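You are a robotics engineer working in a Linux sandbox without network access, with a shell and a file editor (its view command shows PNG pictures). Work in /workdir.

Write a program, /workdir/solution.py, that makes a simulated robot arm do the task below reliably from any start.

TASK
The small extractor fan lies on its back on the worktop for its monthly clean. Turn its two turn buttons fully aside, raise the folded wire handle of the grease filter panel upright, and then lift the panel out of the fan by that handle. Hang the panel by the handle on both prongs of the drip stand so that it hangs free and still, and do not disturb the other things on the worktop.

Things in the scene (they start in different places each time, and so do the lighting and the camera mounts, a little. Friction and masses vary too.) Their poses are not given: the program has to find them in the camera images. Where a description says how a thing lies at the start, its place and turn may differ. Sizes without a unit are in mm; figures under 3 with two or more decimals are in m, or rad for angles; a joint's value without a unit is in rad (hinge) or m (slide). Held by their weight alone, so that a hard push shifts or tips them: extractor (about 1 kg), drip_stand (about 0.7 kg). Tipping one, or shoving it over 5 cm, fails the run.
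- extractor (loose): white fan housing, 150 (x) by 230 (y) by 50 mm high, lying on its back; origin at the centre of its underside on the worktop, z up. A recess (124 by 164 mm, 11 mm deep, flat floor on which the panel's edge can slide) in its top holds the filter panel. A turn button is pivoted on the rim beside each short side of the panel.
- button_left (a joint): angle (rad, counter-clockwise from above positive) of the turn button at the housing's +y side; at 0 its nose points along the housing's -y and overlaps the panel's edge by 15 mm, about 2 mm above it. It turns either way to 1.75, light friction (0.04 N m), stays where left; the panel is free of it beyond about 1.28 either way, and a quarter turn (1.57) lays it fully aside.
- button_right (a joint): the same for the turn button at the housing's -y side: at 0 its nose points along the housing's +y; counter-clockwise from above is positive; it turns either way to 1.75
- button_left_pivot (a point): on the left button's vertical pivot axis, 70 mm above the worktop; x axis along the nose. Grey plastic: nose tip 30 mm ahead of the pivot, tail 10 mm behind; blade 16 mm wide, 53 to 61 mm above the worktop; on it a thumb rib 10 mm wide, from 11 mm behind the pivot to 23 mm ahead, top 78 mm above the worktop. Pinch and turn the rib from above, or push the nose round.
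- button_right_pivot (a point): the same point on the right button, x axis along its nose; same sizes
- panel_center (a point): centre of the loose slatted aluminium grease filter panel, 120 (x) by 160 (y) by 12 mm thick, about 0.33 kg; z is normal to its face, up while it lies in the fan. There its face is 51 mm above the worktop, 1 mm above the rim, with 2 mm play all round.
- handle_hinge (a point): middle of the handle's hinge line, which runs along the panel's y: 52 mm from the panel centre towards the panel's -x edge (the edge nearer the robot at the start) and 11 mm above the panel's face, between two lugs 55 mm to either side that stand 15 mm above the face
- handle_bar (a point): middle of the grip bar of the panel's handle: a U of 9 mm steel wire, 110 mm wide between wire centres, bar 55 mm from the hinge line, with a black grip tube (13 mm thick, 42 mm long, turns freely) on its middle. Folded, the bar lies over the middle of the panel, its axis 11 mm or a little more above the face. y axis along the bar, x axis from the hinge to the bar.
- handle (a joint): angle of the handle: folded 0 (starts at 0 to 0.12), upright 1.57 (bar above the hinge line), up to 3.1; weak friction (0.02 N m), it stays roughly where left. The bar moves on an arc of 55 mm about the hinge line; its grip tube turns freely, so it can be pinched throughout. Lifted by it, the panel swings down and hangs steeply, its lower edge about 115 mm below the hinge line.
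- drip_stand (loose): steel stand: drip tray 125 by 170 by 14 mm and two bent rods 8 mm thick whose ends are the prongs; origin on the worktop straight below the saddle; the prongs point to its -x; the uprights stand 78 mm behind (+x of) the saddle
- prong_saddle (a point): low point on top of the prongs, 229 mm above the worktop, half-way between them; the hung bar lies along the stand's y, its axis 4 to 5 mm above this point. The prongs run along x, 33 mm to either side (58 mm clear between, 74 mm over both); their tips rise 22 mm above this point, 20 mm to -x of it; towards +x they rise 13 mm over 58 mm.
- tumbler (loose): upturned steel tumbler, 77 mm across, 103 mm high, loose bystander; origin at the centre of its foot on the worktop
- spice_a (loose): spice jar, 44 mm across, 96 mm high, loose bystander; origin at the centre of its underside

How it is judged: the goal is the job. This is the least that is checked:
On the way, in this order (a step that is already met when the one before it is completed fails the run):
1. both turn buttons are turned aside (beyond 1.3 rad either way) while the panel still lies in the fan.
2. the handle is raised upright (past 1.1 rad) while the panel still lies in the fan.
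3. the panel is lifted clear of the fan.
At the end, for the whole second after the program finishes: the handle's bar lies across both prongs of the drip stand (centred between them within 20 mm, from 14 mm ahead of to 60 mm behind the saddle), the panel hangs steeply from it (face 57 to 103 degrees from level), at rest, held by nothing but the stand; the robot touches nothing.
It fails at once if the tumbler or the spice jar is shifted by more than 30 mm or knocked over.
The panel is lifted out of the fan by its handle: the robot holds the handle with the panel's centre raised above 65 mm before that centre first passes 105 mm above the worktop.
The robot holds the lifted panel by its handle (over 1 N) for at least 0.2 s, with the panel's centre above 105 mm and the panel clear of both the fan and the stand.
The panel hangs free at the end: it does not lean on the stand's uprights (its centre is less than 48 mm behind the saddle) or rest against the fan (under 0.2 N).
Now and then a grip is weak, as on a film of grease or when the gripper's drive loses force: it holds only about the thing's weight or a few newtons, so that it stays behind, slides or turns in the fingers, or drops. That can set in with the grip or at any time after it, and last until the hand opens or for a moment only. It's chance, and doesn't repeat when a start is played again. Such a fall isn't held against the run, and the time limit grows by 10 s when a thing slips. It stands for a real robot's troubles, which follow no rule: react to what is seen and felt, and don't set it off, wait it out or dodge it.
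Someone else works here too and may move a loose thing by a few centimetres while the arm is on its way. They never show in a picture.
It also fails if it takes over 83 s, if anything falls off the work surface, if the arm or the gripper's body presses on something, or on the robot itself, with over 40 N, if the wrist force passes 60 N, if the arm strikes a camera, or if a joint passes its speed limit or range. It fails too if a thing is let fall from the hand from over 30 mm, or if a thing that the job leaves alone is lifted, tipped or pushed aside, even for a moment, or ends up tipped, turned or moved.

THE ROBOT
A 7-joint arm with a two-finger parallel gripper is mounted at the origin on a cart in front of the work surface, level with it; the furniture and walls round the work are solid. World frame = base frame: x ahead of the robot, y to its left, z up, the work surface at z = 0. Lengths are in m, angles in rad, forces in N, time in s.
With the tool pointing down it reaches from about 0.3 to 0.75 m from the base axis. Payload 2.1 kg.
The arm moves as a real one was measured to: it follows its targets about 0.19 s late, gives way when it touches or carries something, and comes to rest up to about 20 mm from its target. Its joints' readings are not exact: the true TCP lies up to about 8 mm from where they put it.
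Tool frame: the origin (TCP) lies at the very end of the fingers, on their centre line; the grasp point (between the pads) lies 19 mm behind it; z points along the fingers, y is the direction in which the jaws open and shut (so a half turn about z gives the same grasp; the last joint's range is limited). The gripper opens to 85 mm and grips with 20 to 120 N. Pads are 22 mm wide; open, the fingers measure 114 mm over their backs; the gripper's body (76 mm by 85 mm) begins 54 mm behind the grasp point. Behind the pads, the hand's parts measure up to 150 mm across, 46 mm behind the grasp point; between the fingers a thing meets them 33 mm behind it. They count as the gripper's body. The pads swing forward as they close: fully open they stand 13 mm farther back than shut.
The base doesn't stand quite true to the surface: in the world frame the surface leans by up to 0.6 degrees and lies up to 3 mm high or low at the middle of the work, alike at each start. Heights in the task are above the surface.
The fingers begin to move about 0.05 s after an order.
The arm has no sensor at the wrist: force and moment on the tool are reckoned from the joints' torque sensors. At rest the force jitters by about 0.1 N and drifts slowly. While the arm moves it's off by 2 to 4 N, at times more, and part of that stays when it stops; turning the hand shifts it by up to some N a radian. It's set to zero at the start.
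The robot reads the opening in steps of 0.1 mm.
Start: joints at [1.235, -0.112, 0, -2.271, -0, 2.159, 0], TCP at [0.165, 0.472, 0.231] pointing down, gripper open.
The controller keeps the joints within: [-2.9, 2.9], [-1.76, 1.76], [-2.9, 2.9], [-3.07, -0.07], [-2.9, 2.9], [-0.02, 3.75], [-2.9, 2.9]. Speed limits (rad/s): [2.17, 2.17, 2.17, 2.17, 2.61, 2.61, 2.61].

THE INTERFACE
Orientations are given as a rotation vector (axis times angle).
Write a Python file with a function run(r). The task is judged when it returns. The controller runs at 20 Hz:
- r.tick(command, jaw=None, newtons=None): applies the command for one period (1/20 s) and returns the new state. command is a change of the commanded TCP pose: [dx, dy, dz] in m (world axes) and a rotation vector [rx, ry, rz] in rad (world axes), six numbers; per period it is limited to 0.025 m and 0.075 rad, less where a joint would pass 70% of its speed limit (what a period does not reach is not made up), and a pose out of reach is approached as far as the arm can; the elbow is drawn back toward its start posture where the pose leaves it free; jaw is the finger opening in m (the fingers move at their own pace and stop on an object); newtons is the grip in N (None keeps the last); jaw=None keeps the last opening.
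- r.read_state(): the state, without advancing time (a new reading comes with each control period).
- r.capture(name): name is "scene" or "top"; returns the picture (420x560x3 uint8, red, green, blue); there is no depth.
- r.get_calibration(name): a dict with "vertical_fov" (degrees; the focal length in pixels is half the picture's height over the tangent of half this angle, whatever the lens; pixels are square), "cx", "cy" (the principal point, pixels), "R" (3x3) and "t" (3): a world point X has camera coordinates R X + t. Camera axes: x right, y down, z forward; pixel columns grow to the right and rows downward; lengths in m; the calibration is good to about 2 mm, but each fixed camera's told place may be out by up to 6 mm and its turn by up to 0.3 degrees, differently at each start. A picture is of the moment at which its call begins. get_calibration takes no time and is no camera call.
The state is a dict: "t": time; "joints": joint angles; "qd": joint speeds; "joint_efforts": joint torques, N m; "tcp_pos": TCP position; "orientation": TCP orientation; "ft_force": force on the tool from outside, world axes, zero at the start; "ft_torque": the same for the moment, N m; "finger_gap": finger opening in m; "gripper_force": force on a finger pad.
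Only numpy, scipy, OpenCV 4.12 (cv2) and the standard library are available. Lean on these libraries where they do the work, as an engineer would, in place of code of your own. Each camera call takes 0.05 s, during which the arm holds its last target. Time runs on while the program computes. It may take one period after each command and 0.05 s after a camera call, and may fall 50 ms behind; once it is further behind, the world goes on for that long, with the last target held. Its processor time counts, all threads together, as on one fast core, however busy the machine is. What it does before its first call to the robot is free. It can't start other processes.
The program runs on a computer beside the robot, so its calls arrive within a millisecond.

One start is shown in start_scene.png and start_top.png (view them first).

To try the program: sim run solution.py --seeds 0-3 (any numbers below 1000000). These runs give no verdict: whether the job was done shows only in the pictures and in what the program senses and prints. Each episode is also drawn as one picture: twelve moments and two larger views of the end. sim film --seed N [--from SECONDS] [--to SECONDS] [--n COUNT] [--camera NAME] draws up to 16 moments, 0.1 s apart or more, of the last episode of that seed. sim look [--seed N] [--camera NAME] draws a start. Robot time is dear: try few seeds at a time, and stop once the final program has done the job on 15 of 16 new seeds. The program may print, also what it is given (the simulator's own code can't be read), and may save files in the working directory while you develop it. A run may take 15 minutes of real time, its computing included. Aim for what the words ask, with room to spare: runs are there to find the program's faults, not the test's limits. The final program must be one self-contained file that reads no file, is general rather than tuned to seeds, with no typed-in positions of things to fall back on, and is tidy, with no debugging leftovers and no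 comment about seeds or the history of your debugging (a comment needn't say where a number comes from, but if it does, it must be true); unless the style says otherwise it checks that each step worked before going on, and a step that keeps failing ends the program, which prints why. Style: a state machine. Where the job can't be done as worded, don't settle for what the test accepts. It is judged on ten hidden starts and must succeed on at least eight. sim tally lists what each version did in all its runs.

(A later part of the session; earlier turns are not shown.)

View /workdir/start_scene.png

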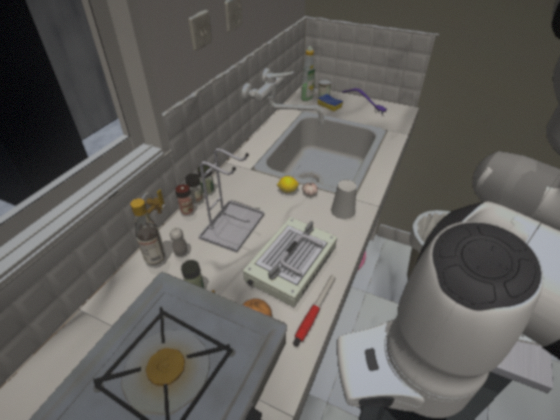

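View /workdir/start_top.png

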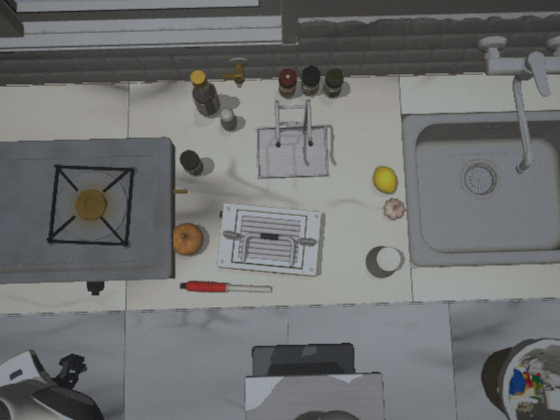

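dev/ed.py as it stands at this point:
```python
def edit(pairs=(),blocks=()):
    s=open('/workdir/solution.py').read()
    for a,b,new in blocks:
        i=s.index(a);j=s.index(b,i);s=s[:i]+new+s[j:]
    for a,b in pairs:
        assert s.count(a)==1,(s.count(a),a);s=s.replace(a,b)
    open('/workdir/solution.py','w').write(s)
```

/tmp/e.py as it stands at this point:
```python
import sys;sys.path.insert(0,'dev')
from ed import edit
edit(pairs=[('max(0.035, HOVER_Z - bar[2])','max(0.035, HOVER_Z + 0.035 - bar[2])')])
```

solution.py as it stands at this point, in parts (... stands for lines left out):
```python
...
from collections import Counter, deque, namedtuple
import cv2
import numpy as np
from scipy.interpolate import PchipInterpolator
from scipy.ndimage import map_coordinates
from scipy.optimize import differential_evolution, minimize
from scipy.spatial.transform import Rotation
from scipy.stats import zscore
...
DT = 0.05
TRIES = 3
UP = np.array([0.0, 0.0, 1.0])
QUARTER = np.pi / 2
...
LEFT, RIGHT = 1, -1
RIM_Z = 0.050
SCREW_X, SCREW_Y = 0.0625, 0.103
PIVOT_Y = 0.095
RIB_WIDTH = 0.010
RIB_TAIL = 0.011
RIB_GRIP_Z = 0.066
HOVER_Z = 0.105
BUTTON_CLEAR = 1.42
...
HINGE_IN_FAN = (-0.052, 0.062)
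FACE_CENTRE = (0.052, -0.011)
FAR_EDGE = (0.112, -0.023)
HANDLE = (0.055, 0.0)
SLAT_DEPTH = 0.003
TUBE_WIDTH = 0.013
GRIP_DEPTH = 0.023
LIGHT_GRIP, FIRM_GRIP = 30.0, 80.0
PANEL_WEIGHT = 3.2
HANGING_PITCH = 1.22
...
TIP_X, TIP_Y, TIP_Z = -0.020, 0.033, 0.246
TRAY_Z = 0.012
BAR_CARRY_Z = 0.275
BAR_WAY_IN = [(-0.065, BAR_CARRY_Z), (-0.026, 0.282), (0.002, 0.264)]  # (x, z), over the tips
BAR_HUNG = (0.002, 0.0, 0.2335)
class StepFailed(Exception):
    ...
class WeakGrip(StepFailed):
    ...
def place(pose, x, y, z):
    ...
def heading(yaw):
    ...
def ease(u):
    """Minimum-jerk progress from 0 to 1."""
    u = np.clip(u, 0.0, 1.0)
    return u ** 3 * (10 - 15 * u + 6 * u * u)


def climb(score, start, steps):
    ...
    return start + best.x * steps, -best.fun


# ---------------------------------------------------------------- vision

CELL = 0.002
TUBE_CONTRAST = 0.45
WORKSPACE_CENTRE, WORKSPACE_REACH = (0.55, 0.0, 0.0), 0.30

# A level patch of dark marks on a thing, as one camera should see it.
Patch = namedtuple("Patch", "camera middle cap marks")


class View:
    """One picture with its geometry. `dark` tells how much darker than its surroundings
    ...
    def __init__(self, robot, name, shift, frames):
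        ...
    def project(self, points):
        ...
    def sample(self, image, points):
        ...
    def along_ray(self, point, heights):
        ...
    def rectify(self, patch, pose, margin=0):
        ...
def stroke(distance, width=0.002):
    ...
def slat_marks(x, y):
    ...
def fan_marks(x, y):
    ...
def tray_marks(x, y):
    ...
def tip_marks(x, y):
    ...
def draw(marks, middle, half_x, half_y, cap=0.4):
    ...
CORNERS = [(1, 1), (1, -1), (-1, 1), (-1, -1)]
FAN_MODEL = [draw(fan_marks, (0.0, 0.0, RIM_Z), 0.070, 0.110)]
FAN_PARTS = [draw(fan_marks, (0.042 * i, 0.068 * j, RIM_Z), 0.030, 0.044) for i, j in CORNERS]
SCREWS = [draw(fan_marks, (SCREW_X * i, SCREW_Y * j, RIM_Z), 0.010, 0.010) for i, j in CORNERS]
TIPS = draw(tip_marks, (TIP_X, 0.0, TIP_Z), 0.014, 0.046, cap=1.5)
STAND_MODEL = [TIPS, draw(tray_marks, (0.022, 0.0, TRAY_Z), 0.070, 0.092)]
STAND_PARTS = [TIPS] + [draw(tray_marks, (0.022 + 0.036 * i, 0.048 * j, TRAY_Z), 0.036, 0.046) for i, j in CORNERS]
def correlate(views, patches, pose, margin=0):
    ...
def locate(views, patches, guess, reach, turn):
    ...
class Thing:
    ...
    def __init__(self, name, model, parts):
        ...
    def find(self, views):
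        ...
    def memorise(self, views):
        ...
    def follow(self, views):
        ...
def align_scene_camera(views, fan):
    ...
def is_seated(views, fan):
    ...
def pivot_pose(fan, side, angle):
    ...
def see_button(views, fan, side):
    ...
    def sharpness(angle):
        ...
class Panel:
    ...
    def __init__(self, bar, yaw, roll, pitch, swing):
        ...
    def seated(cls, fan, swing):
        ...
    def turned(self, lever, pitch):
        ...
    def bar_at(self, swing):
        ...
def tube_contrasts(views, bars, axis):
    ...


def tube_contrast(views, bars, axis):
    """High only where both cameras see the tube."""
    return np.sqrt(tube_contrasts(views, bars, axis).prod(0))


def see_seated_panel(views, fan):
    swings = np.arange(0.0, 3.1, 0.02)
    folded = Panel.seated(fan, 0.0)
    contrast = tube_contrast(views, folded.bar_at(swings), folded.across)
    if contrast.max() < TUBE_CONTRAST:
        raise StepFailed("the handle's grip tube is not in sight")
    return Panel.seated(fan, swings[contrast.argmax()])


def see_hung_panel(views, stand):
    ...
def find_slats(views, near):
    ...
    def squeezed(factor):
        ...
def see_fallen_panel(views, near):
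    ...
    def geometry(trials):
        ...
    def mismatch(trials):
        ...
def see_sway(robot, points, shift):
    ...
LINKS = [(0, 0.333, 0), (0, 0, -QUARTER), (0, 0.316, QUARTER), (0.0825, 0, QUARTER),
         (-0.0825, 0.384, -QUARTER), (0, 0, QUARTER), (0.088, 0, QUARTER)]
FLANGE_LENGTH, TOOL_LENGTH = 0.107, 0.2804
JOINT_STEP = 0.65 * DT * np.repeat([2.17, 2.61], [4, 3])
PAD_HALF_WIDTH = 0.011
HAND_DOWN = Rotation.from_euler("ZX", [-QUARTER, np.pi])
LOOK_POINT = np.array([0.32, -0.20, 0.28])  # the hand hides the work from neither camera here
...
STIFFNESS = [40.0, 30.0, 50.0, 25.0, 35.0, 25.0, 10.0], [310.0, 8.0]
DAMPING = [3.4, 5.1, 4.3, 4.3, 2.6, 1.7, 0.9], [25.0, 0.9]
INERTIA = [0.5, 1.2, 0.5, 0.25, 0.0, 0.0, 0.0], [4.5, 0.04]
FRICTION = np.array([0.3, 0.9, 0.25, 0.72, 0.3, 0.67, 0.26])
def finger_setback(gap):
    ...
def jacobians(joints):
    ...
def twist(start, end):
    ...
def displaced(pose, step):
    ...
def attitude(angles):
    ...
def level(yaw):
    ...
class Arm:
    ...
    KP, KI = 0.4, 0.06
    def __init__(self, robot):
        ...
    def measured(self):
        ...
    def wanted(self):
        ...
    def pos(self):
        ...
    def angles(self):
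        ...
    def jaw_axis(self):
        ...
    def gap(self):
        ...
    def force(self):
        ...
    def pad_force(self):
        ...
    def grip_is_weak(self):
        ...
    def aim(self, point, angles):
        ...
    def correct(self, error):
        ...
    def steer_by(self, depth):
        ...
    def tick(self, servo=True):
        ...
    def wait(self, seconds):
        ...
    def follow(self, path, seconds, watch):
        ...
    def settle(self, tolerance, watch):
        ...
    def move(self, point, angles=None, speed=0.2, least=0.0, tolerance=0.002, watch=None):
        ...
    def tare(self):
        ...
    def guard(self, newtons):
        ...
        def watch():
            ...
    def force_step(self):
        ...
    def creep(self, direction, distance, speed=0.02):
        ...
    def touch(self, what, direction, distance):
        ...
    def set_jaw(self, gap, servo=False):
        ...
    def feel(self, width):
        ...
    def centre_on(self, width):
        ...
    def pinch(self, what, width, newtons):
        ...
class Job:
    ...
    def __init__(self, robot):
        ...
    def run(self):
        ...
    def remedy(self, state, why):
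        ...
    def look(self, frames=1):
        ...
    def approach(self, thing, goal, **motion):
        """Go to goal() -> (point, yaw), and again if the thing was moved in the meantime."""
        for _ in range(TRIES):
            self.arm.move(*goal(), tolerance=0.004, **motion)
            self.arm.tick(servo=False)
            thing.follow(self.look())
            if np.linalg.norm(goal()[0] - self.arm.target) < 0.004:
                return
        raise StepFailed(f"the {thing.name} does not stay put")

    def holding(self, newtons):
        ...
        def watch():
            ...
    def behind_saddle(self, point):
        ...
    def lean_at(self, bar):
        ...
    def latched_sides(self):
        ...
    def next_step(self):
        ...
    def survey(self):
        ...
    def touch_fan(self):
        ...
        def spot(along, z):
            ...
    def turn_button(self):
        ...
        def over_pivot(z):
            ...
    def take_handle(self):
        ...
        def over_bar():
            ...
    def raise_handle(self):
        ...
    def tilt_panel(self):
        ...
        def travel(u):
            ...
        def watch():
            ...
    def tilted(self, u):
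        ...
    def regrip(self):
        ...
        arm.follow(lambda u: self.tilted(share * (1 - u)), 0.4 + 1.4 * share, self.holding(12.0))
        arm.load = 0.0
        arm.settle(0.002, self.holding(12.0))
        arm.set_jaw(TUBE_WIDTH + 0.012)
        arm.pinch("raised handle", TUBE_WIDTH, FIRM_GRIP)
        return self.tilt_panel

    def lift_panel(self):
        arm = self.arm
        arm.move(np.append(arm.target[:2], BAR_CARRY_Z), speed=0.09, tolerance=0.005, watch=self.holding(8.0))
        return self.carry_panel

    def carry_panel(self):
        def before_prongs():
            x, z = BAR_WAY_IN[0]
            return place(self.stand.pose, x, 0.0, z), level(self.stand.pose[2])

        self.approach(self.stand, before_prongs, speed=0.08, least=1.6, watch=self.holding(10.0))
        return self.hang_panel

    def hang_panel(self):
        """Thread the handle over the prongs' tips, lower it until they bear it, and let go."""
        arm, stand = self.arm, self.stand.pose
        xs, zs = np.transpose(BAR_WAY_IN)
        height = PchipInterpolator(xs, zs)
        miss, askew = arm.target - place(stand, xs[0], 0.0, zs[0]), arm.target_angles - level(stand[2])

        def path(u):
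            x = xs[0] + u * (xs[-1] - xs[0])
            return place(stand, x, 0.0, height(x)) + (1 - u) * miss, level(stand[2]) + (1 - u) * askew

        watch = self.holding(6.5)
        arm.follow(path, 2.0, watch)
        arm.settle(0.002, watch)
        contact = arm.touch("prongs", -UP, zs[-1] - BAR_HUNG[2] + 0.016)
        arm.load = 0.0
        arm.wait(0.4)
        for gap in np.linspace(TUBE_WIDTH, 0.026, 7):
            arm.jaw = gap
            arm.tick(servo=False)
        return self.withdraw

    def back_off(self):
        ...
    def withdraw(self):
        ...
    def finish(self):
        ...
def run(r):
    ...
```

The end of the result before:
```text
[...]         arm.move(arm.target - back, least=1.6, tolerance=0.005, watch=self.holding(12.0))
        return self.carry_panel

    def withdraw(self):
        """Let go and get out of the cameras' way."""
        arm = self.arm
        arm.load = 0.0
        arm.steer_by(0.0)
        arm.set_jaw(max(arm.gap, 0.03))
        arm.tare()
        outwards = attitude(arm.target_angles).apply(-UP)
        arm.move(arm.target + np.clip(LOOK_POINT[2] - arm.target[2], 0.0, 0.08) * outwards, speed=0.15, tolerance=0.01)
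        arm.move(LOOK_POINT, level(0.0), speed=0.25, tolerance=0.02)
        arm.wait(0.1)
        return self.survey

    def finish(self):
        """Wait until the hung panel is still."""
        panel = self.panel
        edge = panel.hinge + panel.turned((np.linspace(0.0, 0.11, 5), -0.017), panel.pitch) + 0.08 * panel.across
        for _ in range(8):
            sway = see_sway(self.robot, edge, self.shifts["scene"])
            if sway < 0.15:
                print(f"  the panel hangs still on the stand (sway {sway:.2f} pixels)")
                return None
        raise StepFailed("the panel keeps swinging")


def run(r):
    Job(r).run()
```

```bash
cd /workdir; cat > /tmp/e.py <<'E'
import sys;sys.path.insert(0,'dev')
from ed import edit
edit(pairs=[('contact = arm.touch("prongs"','arm.touch("prongs"'),('goal() -> (point, yaw)','goal() -> (point, angles)'),
('    u = np.clip(u, 0.0, 1.0)\n',''),
('(0.55, 0.0, 0.0), 0.30\n','(0.55, 0.0, 0.0), 0.30  # the area searched, in front of the robot\n'),
('    def lift_panel(self):\n','    def lift_panel(self):\n        """Lift the hanging panel clear of the fan and its buttons."""\n'),
('    def carry_panel(self):\n','    def carry_panel(self):\n        """Bring the bar in front of the prongs, gently enough not to set the panel swinging."""\n'),
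('def see_seated_panel(views, fan):\n','def see_seated_panel(views, fan):\n    """The panel in its recess, with the handle where the tube shows on the arc about the hinge."""\n'),
])
E
python3 /tmp/e.py; sed -n 335,670p solution.py; sim run solution.py --seeds 100-107 | tee /tmp/f1.txt | grep -vE " s (turn|take|raise|lift|carry|hang|touch|tilt|survey|withdraw)"
```

```text
    """The panel lying loose: the height, slope and handle angle that best explain slats and tube together."""
    pose = find_slats(views, near)
    x, y = (grid.ravel() for grid in np.meshgrid(np.arange(-0.057, 0.058, 0.0025),
                                                 np.outer([-1, 1], [0.02, 0.05, 0.063, 0.073])))
    marks, face = zscore(slat_marks(x, y)), np.c_[x, y, np.full_like(x, -SLAT_DEPTH)]
    ray = place(pose, 0.0, 0.0, RIM_Z) - views["top"].centre
    obliqueness = ray @ heading(pose[2]) / -ray[2]  # makes a roll look like a turn

    def geometry(trials):
        height, slant, roll, pitch, handle = trials
        centres = views["top"].along_ray(place(pose, 0.0, 0.0, RIM_Z), height)
        yaw = pose[2] + slant + obliqueness * np.tan(roll)
        panels, handles = (Rotation.from_euler("ZXY", np.c_[yaw, roll, dip]) for dip in (pitch, pitch - handle))
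        bars = centres - panels.apply(np.insert(FACE_CENTRE, 1, 0.0)) + handles.apply(np.insert(HANDLE, 1, 0.0))
        return centres, panels, bars

    def mismatch(trials):
        centres, panels, bars = geometry(trials)
        points = centres[:, None] + face @ panels.inv().as_matrix()
        seen = [np.minimum(view.sample(view.dark, points), 0.4) for view in views.values()]
        top, scene = ((marks * dark).mean(1) / (dark.std(1) + 0.01) for dark in seen)
        tube = np.minimum(tube_contrasts(views, bars, panels.apply([0.0, 1.0, 0.0])), 1.2)
        unlevel = np.minimum(abs(trials[2]), 0.2)
        return 0.3 * unlevel - top - 0.5 * scene - 0.3 * (tube[0] + np.sqrt(tube.prod(0)))

    bounds = [(0.004, 0.11), (-0.08, 0.08), (-0.9, 0.9), (-0.55, 1.0), (0.0, 3.15)]
    best = differential_evolution(mismatch, bounds, strategy="rand1bin", maxiter=90, popsize=40, mutation=0.5,
                                  recombination=0.9, rng=0, polish=False, vectorized=True, updating="deferred")
    _, rotation, bar = geometry(best.x)
    yaw, roll, pitch = rotation[0].as_euler("ZXY")
    bars = bar + 0.001 * np.mgrid[-4:5, -4:5, -4:5].reshape(3, -1).T
    contrast = tube_contrast(views, bars, rotation[0].apply([0.0, 1.0, 0.0]))
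    if contrast.max() < TUBE_CONTRAST:
        raise StepFailed("the fallen panel's grip tube is not in sight")
    panel = Panel(bars[contrast.argmax()], yaw, roll, pitch, best.x[-1] - pitch)
    print(f"  the panel lies loose: bar at {panel.bar.round(3)}, angles {np.round([yaw, roll, pitch, panel.swing], 2)}")
    return panel


def see_sway(robot, points, shift):
    """How far, in pixels, the given points move in the scene camera during one swing of the panel."""
    views = [View(robot, "scene", shift, 2) for _ in range(7)]
    pixels = np.float32(views[0].project(points))
    tracks = [cv2.calcOpticalFlowPyrLK(np.uint8(views[0].grey), np.uint8(view.grey), pixels, None,
                                       winSize=(15, 15), maxLevel=1)[0] for view in views]
    return np.median(np.linalg.norm(np.ptp(tracks, axis=0), axis=1))


# ---------------------------------------------------------------- arm

# Links as (length, offset, twist), modified Denavit-Hartenberg.
LINKS = [(0, 0.333, 0), (0, 0, -QUARTER), (0, 0.316, QUARTER), (0.0825, 0, QUARTER),
         (-0.0825, 0.384, -QUARTER), (0, 0, QUARTER), (0.088, 0, QUARTER)]
FLANGE_LENGTH, TOOL_LENGTH = 0.107, 0.2804
JOINT_STEP = 0.65 * DT * np.repeat([2.17, 2.61], [4, 3])
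PAD_HALF_WIDTH = 0.011
HAND_DOWN = Rotation.from_euler("ZX", [-QUARTER, np.pi])
LOOK_POINT = np.array([0.32, -0.20, 0.28])  # the hand hides the work from neither camera here

# A model of how the arm gives way: (at each joint, at the flange along and about its axes).
STIFFNESS = [40.0, 30.0, 50.0, 25.0, 35.0, 25.0, 10.0], [310.0, 8.0]
DAMPING = [3.4, 5.1, 4.3, 4.3, 2.6, 1.7, 0.9], [25.0, 0.9]
INERTIA = [0.5, 1.2, 0.5, 0.25, 0.0, 0.0, 0.0], [4.5, 0.04]
FRICTION = np.array([0.3, 0.9, 0.25, 0.72, 0.3, 0.67, 0.26])


def finger_setback(gap):
    """How far the fingertips stand behind the TCP; each finger swings on a parallel linkage."""
    link, shut = 0.057, -0.103
    return link * (np.cos(shut) - np.sqrt(1 - (np.sin(shut) + gap / (2 * link)) ** 2))


def jacobians(joints):
    """The Jacobians of the flange and of the TCP."""
    frame, origins, axes = np.eye(4), [], []
    for (a, d, twist), angle in zip(LINKS, joints):
        c, s, ct, st = np.cos(angle), np.sin(angle), np.cos(twist), np.sin(twist)
        frame = frame @ [[c, -s, 0, a], [s * ct, c * ct, -st, -st * d], [s * st, c * st, ct, ct * d], [0, 0, 0, 1]]
        origins.append(frame[:3, 3])
        axes.append(frame[:3, 2])
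    return [np.hstack([np.cross(axes, origins[-1] + length * axes[-1] - origins), axes]).T
            for length in (FLANGE_LENGTH, TOOL_LENGTH)]


def twist(start, end):
    """The shift and the rotation vector from one pose (point, rotation) to another."""
    return np.append(end[0] - start[0], (end[1] * start[1].inv()).as_rotvec())


def displaced(pose, step):
    return pose[0] + step[:3], Rotation.from_rotvec(step[3:]) * pose[1]


def attitude(angles):
    """The hand's orientation for (yaw, roll, lean). At zero it points down with its jaws opening along x;
    a lean tips the wrist back towards the robot."""
    yaw, roll, lean = angles
    return Rotation.from_euler("ZXY", [yaw, roll, -lean]) * HAND_DOWN


def level(yaw):
    return np.array([yaw, 0.0, 0.0])


class Arm:
    """Steers the point `depth` behind the TCP. The command leads the target by what friction,
    damping, inertia and load hold back, and a PI loop trims the rest."""

    KP, KI = 0.4, 0.06

    def __init__(self, robot):
        self.robot = robot
        self.state = robot.read_state()
        self.offset, self.depth = np.zeros(3), 0.0
        self.sent = self.measured
        self.trail = deque(maxlen=3)
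        self.aim(self.pos, self.angles)
        self.sag = np.zeros(6)
        self.forces = deque([self.force], maxlen=12)
        self.jaw, self.newtons, self.load = self.gap, 20.0, 0.0

    @property
    def measured(self):
        return np.array(self.state["tcp_pos"]), Rotation.from_rotvec(self.state["orientation"])

    @property
    def wanted(self):
        rotation = attitude(self.target_angles)
        return self.target + self.offset + rotation.apply(self.depth * UP), rotation

    @property
    def pos(self):
        tcp, rotation = self.measured
        return tcp - self.offset - rotation.apply(self.depth * UP)

    @property
    def angles(self):
        return (self.measured[1] * HAND_DOWN.inv()).as_euler("ZXY") * [1, 1, -1]

    @property
    def jaw_axis(self):
        return self.measured[1].apply([0.0, 1.0, 0.0])

    @property
    def gap(self):
        return self.state["finger_gap"]

    @property
    def force(self):
        return np.array(self.state["ft_force"])

    @property
    def pad_force(self):
        return self.state["gripper_force"]

    @property
    def grip_is_weak(self):
        return self.pad_force < self.newtons / 3

    def aim(self, point, angles):
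        """Set a target that is at rest."""
        self.target, self.target_angles = point, angles
        self.trail.extend([self.wanted] * self.trail.maxlen)

    def correct(self, error):
        """Take note that a thing was felt `error` away from where it was seen."""
        self.offset = self.offset + error
        self.target = self.target - error

    def steer_by(self, depth):
        """Change the steered point without moving."""
        self.target = self.target + attitude(self.target_angles).apply((self.depth - depth) * UP)
        self.depth = depth

    def tick(self, servo=True):
        """Head for the target for one period; without servo the joints rest on their friction."""
        measured = self.measured
        lag = (twist(measured, self.trail[0]) + twist(measured, self.trail[1])) / 2
        error = lag * np.repeat([1.0, 0.35], 3) * servo
        self.sag = np.clip(self.sag + self.KI * error, -0.05, 0.05)
        self.trail.append(self.wanted)

        flange, tcp = jacobians(self.state["joints"])
        to_joints = np.linalg.pinv(tcp)
        stiffness, damping, inertia = (np.diag(joints) + flange.T * np.repeat(hand, 3) @ flange
                                       for joints, hand in (STIFFNESS, DAMPING, INERTIA))
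        last_rate, rate = (to_joints @ twist(self.trail[i], self.trail[i + 1]) / DT for i in (0, 1))
        torque = (FRICTION * np.tanh((rate + 2.0 * to_joints @ error) / 0.003) + damping @ rate
                  + inertia @ (rate - last_rate) / DT + tcp[2] * self.load)
        lead = tcp @ np.linalg.solve(stiffness, torque) + self.sag + self.KP * error

        step = twist(self.sent, displaced(self.trail[-1], lead))
        step /= max(1.0, np.linalg.norm(step[:3]) / 0.025, np.linalg.norm(step[3:]) / 0.075,
                    np.max(np.abs(to_joints @ step) / JOINT_STEP))
        self.sent = displaced(self.sent, step)
        self.state = self.robot.tick(step, self.jaw, self.newtons)
        self.forces.append(self.force)

    def wait(self, seconds):
        for _ in range(round(seconds / DT)):
            self.tick(servo=False)

    def follow(self, path, seconds, watch):
        """Run along path(u) -> (point, angles), u from 0 to 1, calling watch every period."""
        count = int(np.ceil(seconds / DT))
        for i in range(1, count + 1):
            self.target, self.target_angles = path(ease(i / count))
            self.tick()
            watch()

    def settle(self, tolerance, watch):
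        for _ in range(14):
            self.tick()
            watch()
            miss = np.linalg.norm(self.pos - self.target)
            if miss < tolerance and abs(self.angles[0] - self.target_angles[0]) < 0.03:
                return
        if miss > tolerance + 0.008:
            raise StepFailed(f"the hand does not reach {self.target.round(3)}")

    def move(self, point, angles=None, speed=0.2, least=0.0, tolerance=0.002, watch=None):
        """Go straight to point, taking no less than `least` seconds."""
        start, start_angles = self.target, self.target_angles
        turn = np.zeros(3) if angles is None else angles - start_angles
        seconds = max(least, 0.4 + np.linalg.norm(point - start) / speed, 1.35 * np.linalg.norm(turn),
                      4.0 * np.linalg.norm(turn[1:]))
        watch = watch or self.guard(10.0 + 7.0 * np.linalg.norm(turn))
        self.follow(lambda u: (start + u * (point - start), start_angles + u * turn), seconds, watch)
        self.settle(tolerance, watch)

    def tare(self):
        self.forces.extend([self.force] * self.forces.maxlen)

    def guard(self, newtons):
        """A watch that fails when the force changes by more than newtons."""
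        before = np.median(self.forces, axis=0)

        def watch():
            if np.linalg.norm(self.force - before) > newtons:
                raise StepFailed(f"the hand met something at {self.pos.round(3)}")
        return watch

    def force_step(self):
        """The change of the force within the last moments, free of the reading's slow drift."""
        return self.force - np.median(list(self.forces)[:6], axis=0)

    def creep(self, direction, distance, speed=0.02):
        """Go slowly along direction until something pushes back; tell whether it did."""
        self.tare()
        start, empty = self.target, self.pad_force < 0.5
        for i in range(1, round(distance / speed / DT) + 5):
            self.target = start + direction * min(distance, i * speed * DT)
            self.tick()
            if self.force_step() @ direction < -4.0 or (empty and self.pad_force > 0.5):
                self.aim(start + direction * ((self.pos - start) @ direction), self.target_angles)
                self.tick(servo=False)
                return True
        return False

    def touch(self, what, direction, distance):
        """Creep up to a thing that has to be there; return where the TCP meets it."""
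        if not self.creep(direction, distance):
            raise StepFailed(f"did not feel the {what}")
        return self.pos

    def set_jaw(self, gap, servo=False):
        self.jaw = gap
        for _ in range(20):
            self.tick(servo)
            if abs(self.gap - gap) < 0.002:
                break

    def feel(self, width):
        """Close slowly until one finger meets a thing of this width; return the thing's middle."""
        self.wait(0.15)
        self.tare()
        self.newtons = 20.0
        for _ in range(70):
            self.jaw = max(self.jaw - 0.0015, 0.0)
            self.tick(servo=False)
            push = self.force_step() @ self.jaw_axis
            if abs(push) > (0.8 if self.pad_force > 0.2 else 3.0) or self.gap < width + 0.0012:
                self.jaw = self.gap + 0.002
                return self.pos + np.sign(push) * self.jaw_axis * max(self.gap - width, 0.0) / 2
        raise StepFailed("the fingers do not close")

    def centre_on(self, width):
        """Bring the thing between the fingers to the middle, so that a pinch will not push it."""
        middle = self.feel(width)
        if np.linalg.norm(middle - self.pos) > 0.001:
            self.move(self.target + self.jaw_axis * ((middle - self.target) @ self.jaw_axis), tolerance=0.001)

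    def pinch(self, what, width, newtons):
        """Grip a thing of this width; a grip that comes out weak is taken afresh."""
        for _ in range(TRIES):
            self.jaw, self.newtons = 0.0, newtons
            self.wait(0.3)
            if abs(self.gap - width) > 0.004:
                raise StepFailed(f"missed the {what} (opening {self.gap * 1000:.1f} mm)")
            if not self.grip_is_weak:
                self.aim(self.pos, self.target_angles)
                return
            print(f"  the grip on the {what} is weak")
            self.set_jaw(width + 0.012)
        raise StepFailed(f"the grip on the {what} stays weak")


# ---------------------------------------------------------------- the job

class Job:
    """The state machine: each state is a method that returns the next state.

    survey -> touch_fan -> turn_button (twice) -> take_handle -> raise_handle -> tilt_panel
    -> lift_panel -> carry_panel -> hang_panel -> withdraw -> survey -> finish

    A state that fails its check leads to regrip or back_off while the panel is in the hand,
    and otherwise to withdraw and survey, which picks up from what it sees."""

    def __init__(self, robot):
        self.robot = robot
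        self.arm = Arm(robot)
        self.fan = Thing("fan", FAN_MODEL, FAN_PARTS)
        self.stand = Thing("stand", STAND_MODEL, STAND_PARTS)
        self.shifts = {"top": np.zeros(3), "scene": np.zeros(3)}
        self.buttons = {}  # their angles, by side
        self.calibrated = False
        self.panel, self.seated = None, True
        self.tilt_path, self.tilt_share = None, 0.0
        self.last_held = None  # where the hand last bore the panel

    def run(self):
        failures = Counter()
        state = self.survey
        while state:
            print(f"{self.robot.read_state()['t']:5.1f} s {state.__name__}")
            try:
seed 100: ran (49.7 s, 0.7 s of it while the program computed)
  peaks (forces smoothed over 0.04 s; joint_speed as a share of its limit): {'wrist_N': 7.75, 'joint_speed': 0.65}
  printed:
      stand at [ 0.672 -0.077 -0.   ] (match 0.59)
      fan at [ 0.506 -0.014  0.019] (match 0.76)
      the arm's offset is [0.007  0.0053 0.0023]
      turned to 1.57 rad
      turned to 1.57 rad
      the bar lies on the prongs, 4 mm behind the saddle and 2 mm off centre
     47.7 s finish
      the panel hangs still on the stand (sway 0.01 pixels)
seed 101: ran (48.65 s, 0.6 s of it while the program computed)
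  peaks (forces smoothed over 0.04 s; joint_speed as a share of its limit): {'wrist_N': 7.44, 'joint_speed': 0.62}
  printed:
      stand at [0.686 0.026 0.017] (match 0.75)
      fan at [ 0.495  0.034 -0.131] (match 0.73)
      the arm's offset is [ 0.0035 -0.0022  0.0019]
      turned to 1.57 rad
      turned to 1.57 rad
      the bar lies on the prongs, 4 mm behind the saddle and 2 mm off centre
     46.6 s finish
      the panel hangs still on the stand (sway 0.01 pixels)
seed 102: ran (51.13 s, 0.78 s of it while the program computed)
  peaks (forces smoothed over 0.04 s; joint_speed as a share of its limit): {'wrist_N': 7.91, 'joint_speed': 0.62}; upsets: ['drip_stand was moved 26 mm at 3.7 s']
  printed:
      stand at [0.685 0.024 0.089] (match 0.58)
      fan at [ 0.515  0.013 -0.146] (match 0.70)
      the arm's offset is [-0.0014 -0.0083  0.0022]
      turned to 1.57 rad
      turned to 1.57 rad
      the stand has moved by [-0.024  0.008  0.005]
      the bar lies on the prongs, 2 mm behind the saddle and 2 mm off centre
     49.1 s finish
      the panel hangs still on the stand (sway 0.02 pixels)
seed 103: ran (49.04 s, 0.49 s of it while the program computed)
  peaks (forces smoothed over 0.04 s; joint_speed as a share of its limit): {'wrist_N': 6.14, 'joint_speed': 0.65}; upsets: ['drip_stand was moved 18 mm at 3.0 s']
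  printed:
      stand at [0.617 0.001 0.072] (match 0.66)
      fan at [0.472 0.012 0.084] (match 0.72)
      the arm's offset is [ 0.0031 -0.015   0.0029]
      turned to 1.57 rad
      turned to 1.58 rad
      the stand has moved by [-0.    -0.018 -0.004]
      the bar lies on the prongs, 2 mm behind the saddle and 0 mm off centre
     47.0 s finish
      the panel hangs still on the stand (sway 0.02 pixels)
seed 104: ran (48.59 s, 0.84 s of it while the program computed)
  peaks (forces smoothed over 0.04 s; joint_speed as a share of its limit): {'wrist_N': 6.79, 'joint_speed': 0.66}
  printed:
      stand at [ 0.676 -0.032  0.017] (match 0.62)
      fan at [0.525 0.034 0.083] (match 0.72)
      the arm's offset is [ 0.0119 -0.0046  0.0026]
      turned to 1.57 rad
      turned to 1.57 rad
      the bar lies on the prongs, 4 mm behind the saddle and 2 mm off centre
     46.6 s finish
      the panel hangs still on the stand (sway 0.02 pixels)
seed 105: ran (49.14 s, 0.79 s of it while the program computed)
  peaks (forces smoothed over 0.04 s; joint_speed as a share of its limit): {'wrist_N': 6.41, 'joint_speed': 0.67}; upsets: ['drip_stand was moved 29 mm at 3.7 s']
  printed:
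      stand at [ 0.657  0.023 -0.051] (match 0.68)
      fan at [0.498 0.059 0.09 ] (match 0.77)
      the arm's offset is [-0.0001 -0.0121  0.003 ]
      turned to 1.57 rad
      turned to 1.57 rad
      the stand has moved by [0.022 0.019 0.007]
      the bar lies on the prongs, 2 mm behind the saddle and 0 mm off centre
     47.1 s finish
      the panel hangs still on the stand (sway 0.01 pixels)
seed 106: ran (48.96 s, 0.76 s of it while the program computed)
  peaks (forces smoothed over 0.04 s; joint_speed as a share of its limit): {'wrist_N': 6.9, 'joint_speed': 0.68}
  printed:
      stand at [ 0.665 -0.003 -0.142] (match 0.75)
      fan at [0.476 0.019 0.151] (match 0.64)
      the arm's offset is [0.0064 0.0005 0.0021]
      turned to 1.57 rad
      turned to 1.57 rad
      the bar lies on the prongs, 4 mm behind the saddle and 0 mm off centre
     47.0 s finish
      the panel hangs still on the stand (sway 0.02 pixels)
seed 107: ran (50.21 s, 0.66 s of it while the program computed)
  peaks (forces smoothed over 0.04 s; joint_speed as a share of its limit): {'wrist_N': 7.43, 'joint_speed': 0.62}
  printed:
      stand at [ 0.606 -0.025 -0.085] (match 0.70)
      fan at [ 0.473  0.084 -0.064] (match 0.75)
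      the arm's offset is [0.0043 0.0029 0.0017]
      turned to 1.57 rad
      turned to 1.57 rad
      the bar lies on the prongs, 4 mm behind the saddle and 2 mm off centre
     48.2 s finish
      the panel hangs still on the stand (sway 0.01 pixels)
seed 100 drawn, picture: /workdir/pics/film_45_100.png
seed 101 drawn, picture: /workdir/pics/film_45_101.png
seed 102 drawn, picture: /workdir/pics/film_45_102.png
seed 103 drawn, picture: /workdir/pics/film_45_103.png
seed 104 drawn, picture: /workdir/pics/film_45_104.png
seed 105 drawn, picture: /workdir/pics/film_45_105.png
seed 106 drawn, picture: /workdir/pics/film_45_106.png
seed 107 drawn, picture: /workdir/pics/film_45_107.png
8 run
```

```bash
cd /workdir; sim run solution.py --seeds 108-115 | tee /tmp/f2.txt | grep -vE " s (turn|take|raise|lift|carry|hang|touch|tilt|survey|withdraw)|stand at|fan at|drawn"; python3 - <<'E'
import cv2,glob,numpy as np
o=[]
for s in range(100,116):
    im=cv2.imread(sorted(glob.glob('/workdir/pics/film_*_%d.png'%s))[-1]);c=np.hstack([im[745:1005,180:430],im[785:1045,760:1000]]);cv2.putText(c,str(s),(3,18),0,.6,(0,0,255),2);o.append(c)
cv2.imwrite('/workdir/pics/a.png',np.vstack([np.hstack(o[i:i+4]) for i in range(0,16,4)]))
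E
sim tally
```

View /workdir/pics/a.png

```text
seed 108: ran (49.95 s, 0.75 s of it while the program computed)
  peaks (forces smoothed over 0.04 s; joint_speed as a share of its limit): {'wrist_N': 7.42, 'joint_speed': 0.62}; upsets: ['drip_stand was moved 27 mm at 3.8 s']
  printed:
      the arm's offset is [0.0042 0.0019 0.0019]
      turned to 1.57 rad
      turned to 1.57 rad
      the stand has moved by [-0.015 -0.022 -0.005]
      the bar lies on the prongs, 4 mm behind the saddle and 0 mm off centre
     48.0 s finish
      the panel hangs still on the stand (sway 0.02 pixels)
seed 109: ran (50.24 s, 0.59 s of it while the program computed)
  peaks (forces smoothed over 0.04 s; joint_speed as a share of its limit): {'wrist_N': 7.67, 'joint_speed': 0.62}
  printed:
      the arm's offset is [0.0087 0.0062 0.0021]
      turned to 1.57 rad
      turned to 1.57 rad
      the bar lies on the prongs, 6 mm behind the saddle and 2 mm off centre
     48.2 s finish
      the panel hangs still on the stand (sway 0.01 pixels)
seed 110: ran (48.39 s, 0.69 s of it while the program computed)
  peaks (forces smoothed over 0.04 s; joint_speed as a share of its limit): {'wrist_N': 7.09, 'joint_speed': 0.67}
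  printed:
      the arm's offset is [ 0.014  -0.0021  0.0021]
      turned to 1.57 rad
      turned to 1.57 rad
      the bar lies on the prongs, 4 mm behind the saddle and 0 mm off centre
     46.4 s finish
      the panel hangs still on the stand (sway 0.08 pixels)
seed 111: ran (50.41 s, 0.66 s of it while the program computed)
  peaks (forces smoothed over 0.04 s; joint_speed as a share of its limit): {'wrist_N': 7.72, 'joint_speed': 0.62}
  printed:
      the arm's offset is [0.0055 0.0028 0.0025]
      turned to 1.57 rad
      turned to 1.57 rad
      the bar lies on the prongs, 4 mm behind the saddle and 0 mm off centre
     48.4 s finish
      the panel hangs still on the stand (sway 0.04 pixels)
seed 112: ran (48.5 s, 0.7 s of it while the program computed)
  peaks (forces smoothed over 0.04 s; joint_speed as a share of its limit): {'wrist_N': 5.72, 'joint_speed': 0.62}
  printed:
      the arm's offset is [ 0.0032 -0.0096  0.0029]
      turned to 1.57 rad
      turned to 1.57 rad
      the bar lies on the prongs, 4 mm behind the saddle and 2 mm off centre
     46.5 s finish
      the panel hangs still on the stand (sway 0.02 pixels)
seed 113: ran (49.63 s, 0.83 s of it while the program computed)
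  peaks (forces smoothed over 0.04 s; joint_speed as a share of its limit): {'wrist_N': 7.84, 'joint_speed': 0.62}
  printed:
      the arm's offset is [-0.0018 -0.0063  0.0023]
      turned to 1.57 rad
      turned to 1.57 rad
      the bar lies on the prongs, 4 mm behind the saddle and 0 mm off centre
     47.6 s finish
      the panel hangs still on the stand (sway 0.02 pixels)
seed 114: ran (49.47 s, 0.97 s of it while the program computed)
  peaks (forces smoothed over 0.04 s; joint_speed as a share of its limit): {'wrist_N': 7.83, 'joint_speed': 0.61}
  printed:
      the arm's offset is [0.0127 0.0016 0.0019]
      turned to 1.57 rad
      turned to 1.57 rad
      the bar lies on the prongs, 4 mm behind the saddle and 0 mm off centre
     47.5 s finish
      the panel hangs still on the stand (sway 0.01 pixels)
seed 115: ran (49.73 s, 0.62 s of it while the program computed)
  peaks (forces smoothed over 0.04 s; joint_speed as a share of its limit): {'wrist_N': 7.95, 'joint_speed': 0.62}
  printed:
      the arm's offset is [ 0.0083 -0.001   0.0014]
      turned to 1.57 rad
      turned to 1.57 rad
      the bar lies on the prongs, 4 mm behind the saddle and 2 mm off centre
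     47.7 s finish
      the panel hangs still on the stand (sway 0.02 pixels)
8 run
versions 1-6: 23 runs
version 7, dev/trial.py: 1 runs, on seeds 8; peak wrist force 14 N, highest fall 748 mm, largest shift of a thing to be left alone 0 mm
version 8, dev/trial.py: 1 runs, on seeds 9; peak wrist force 12 N, highest fall 57 mm, largest shift of a thing to be left alone 0 mm
version 9, dev/trial.py: 1 runs, on seeds 9; peak wrist force 7 N, highest fall 56 mm, largest shift of a thing to be left alone 0 mm
version 10, dev/trial.py: 1 runs, on seeds 8; peak wrist force 8 N, highest fall 41 mm, largest shift of a thing to be left alone 0 mm
version 11, dev/trial.py: 1 runs, on seeds 10; peak wrist force 6 N, highest fall 63 mm, largest shift of a thing to be left alone 0 mm
version 12, dev/trial.py: 1 runs, on seeds 11; peak wrist force 6 N, highest fall 76 mm, largest shift of a thing to be left alone 0 mm
version 13, dev/trial.py: 1 runs, on seeds 10; peak wrist force 12 N, highest fall 59 mm, largest shift of a thing to be left alone 0 mm
version 14, dev/trial.py: 4 runs, on seeds 12-15; peak wrist force 8 N, highest fall 0 mm, largest shift of a thing to be left alone 0 mm
version 15, dev/trial.py: 1 runs, on seeds 16; peak wrist force 8 N, highest fall 0 mm, largest shift of a thing to be left alone 0 mm
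version 16, dev/trial.py: 1 runs, on seeds 10; peak wrist force 6 N, highest fall 63 mm, largest shift of a thing to be left alone 0 mm
version 17, dev/trial.py: 1 runs, on seeds 17; peak wrist force 6 N, highest fall 0 mm, largest shift of a thing to be left alone 0 mm
version 18, solution.py as it stands: 16 runs, on seeds 100-115; peak wrist force 8 N, highest fall 0 mm, largest shift of a thing to be left alone 0 mm
```

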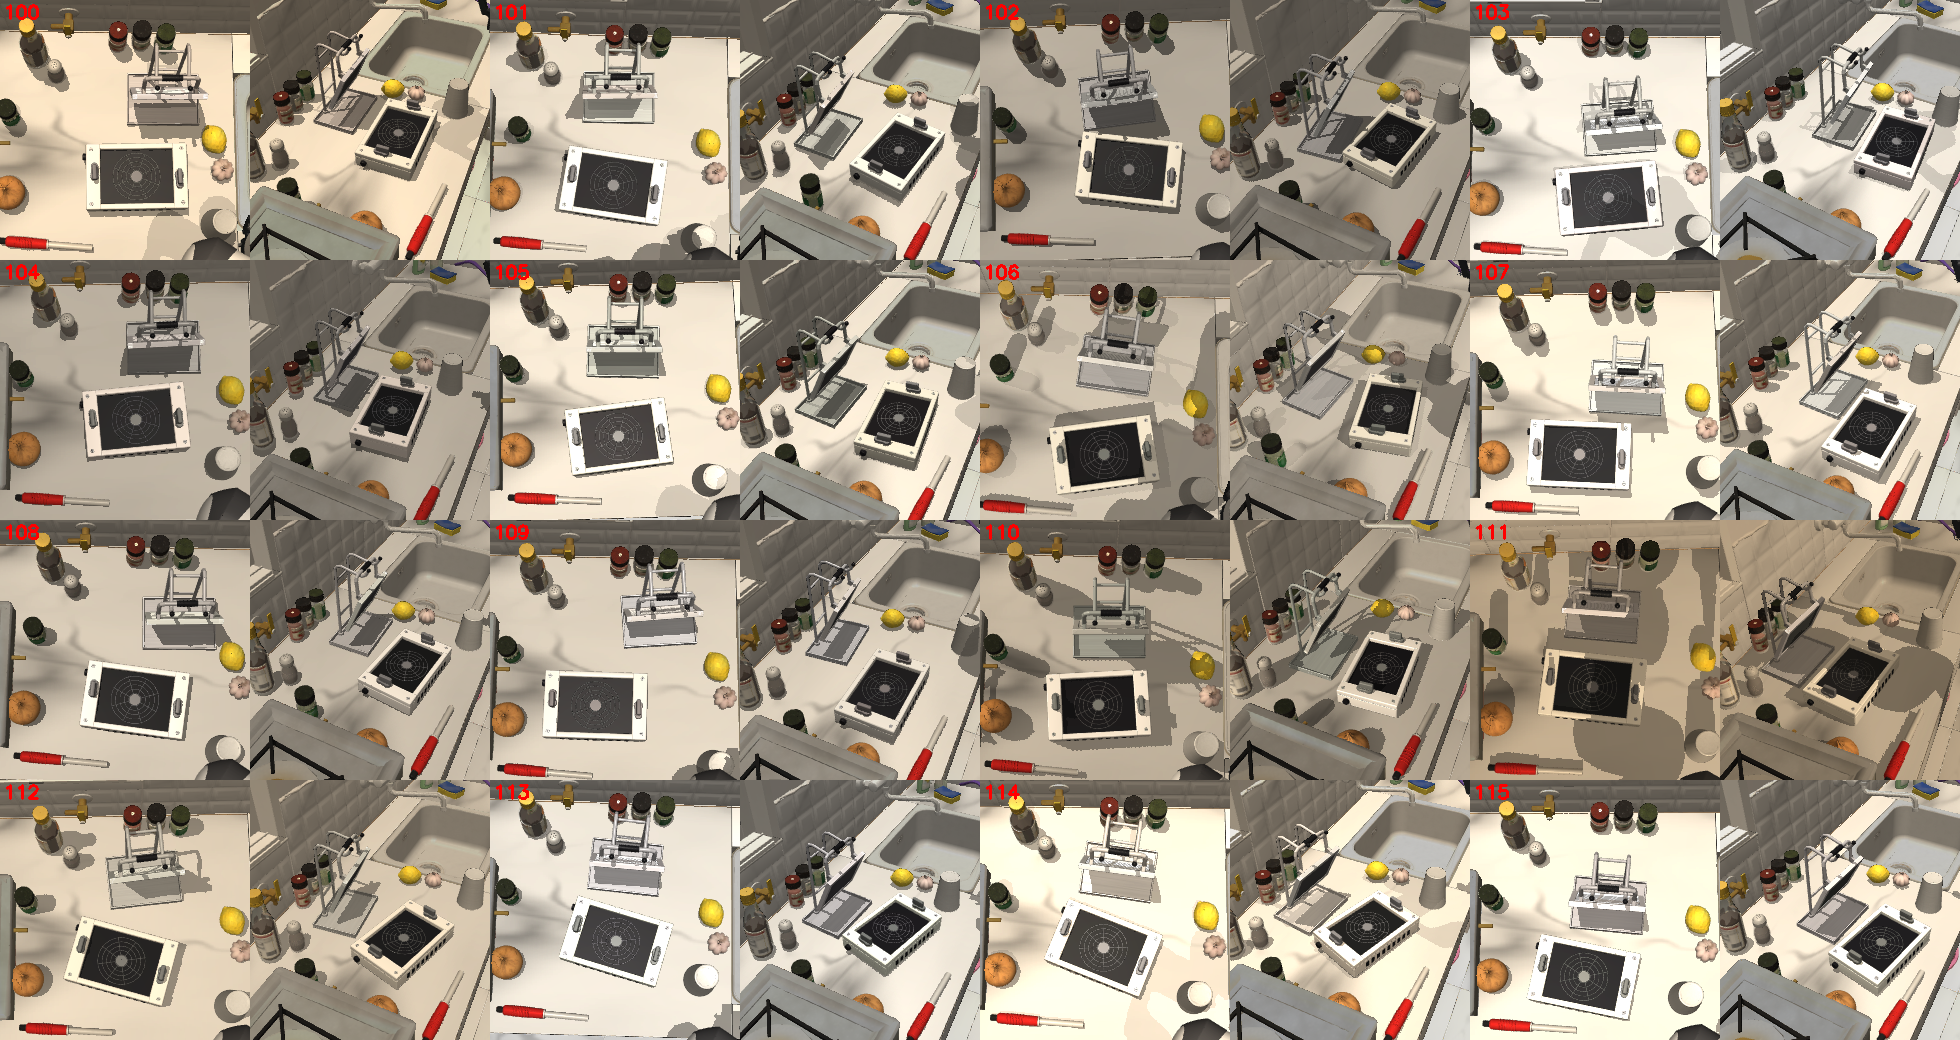

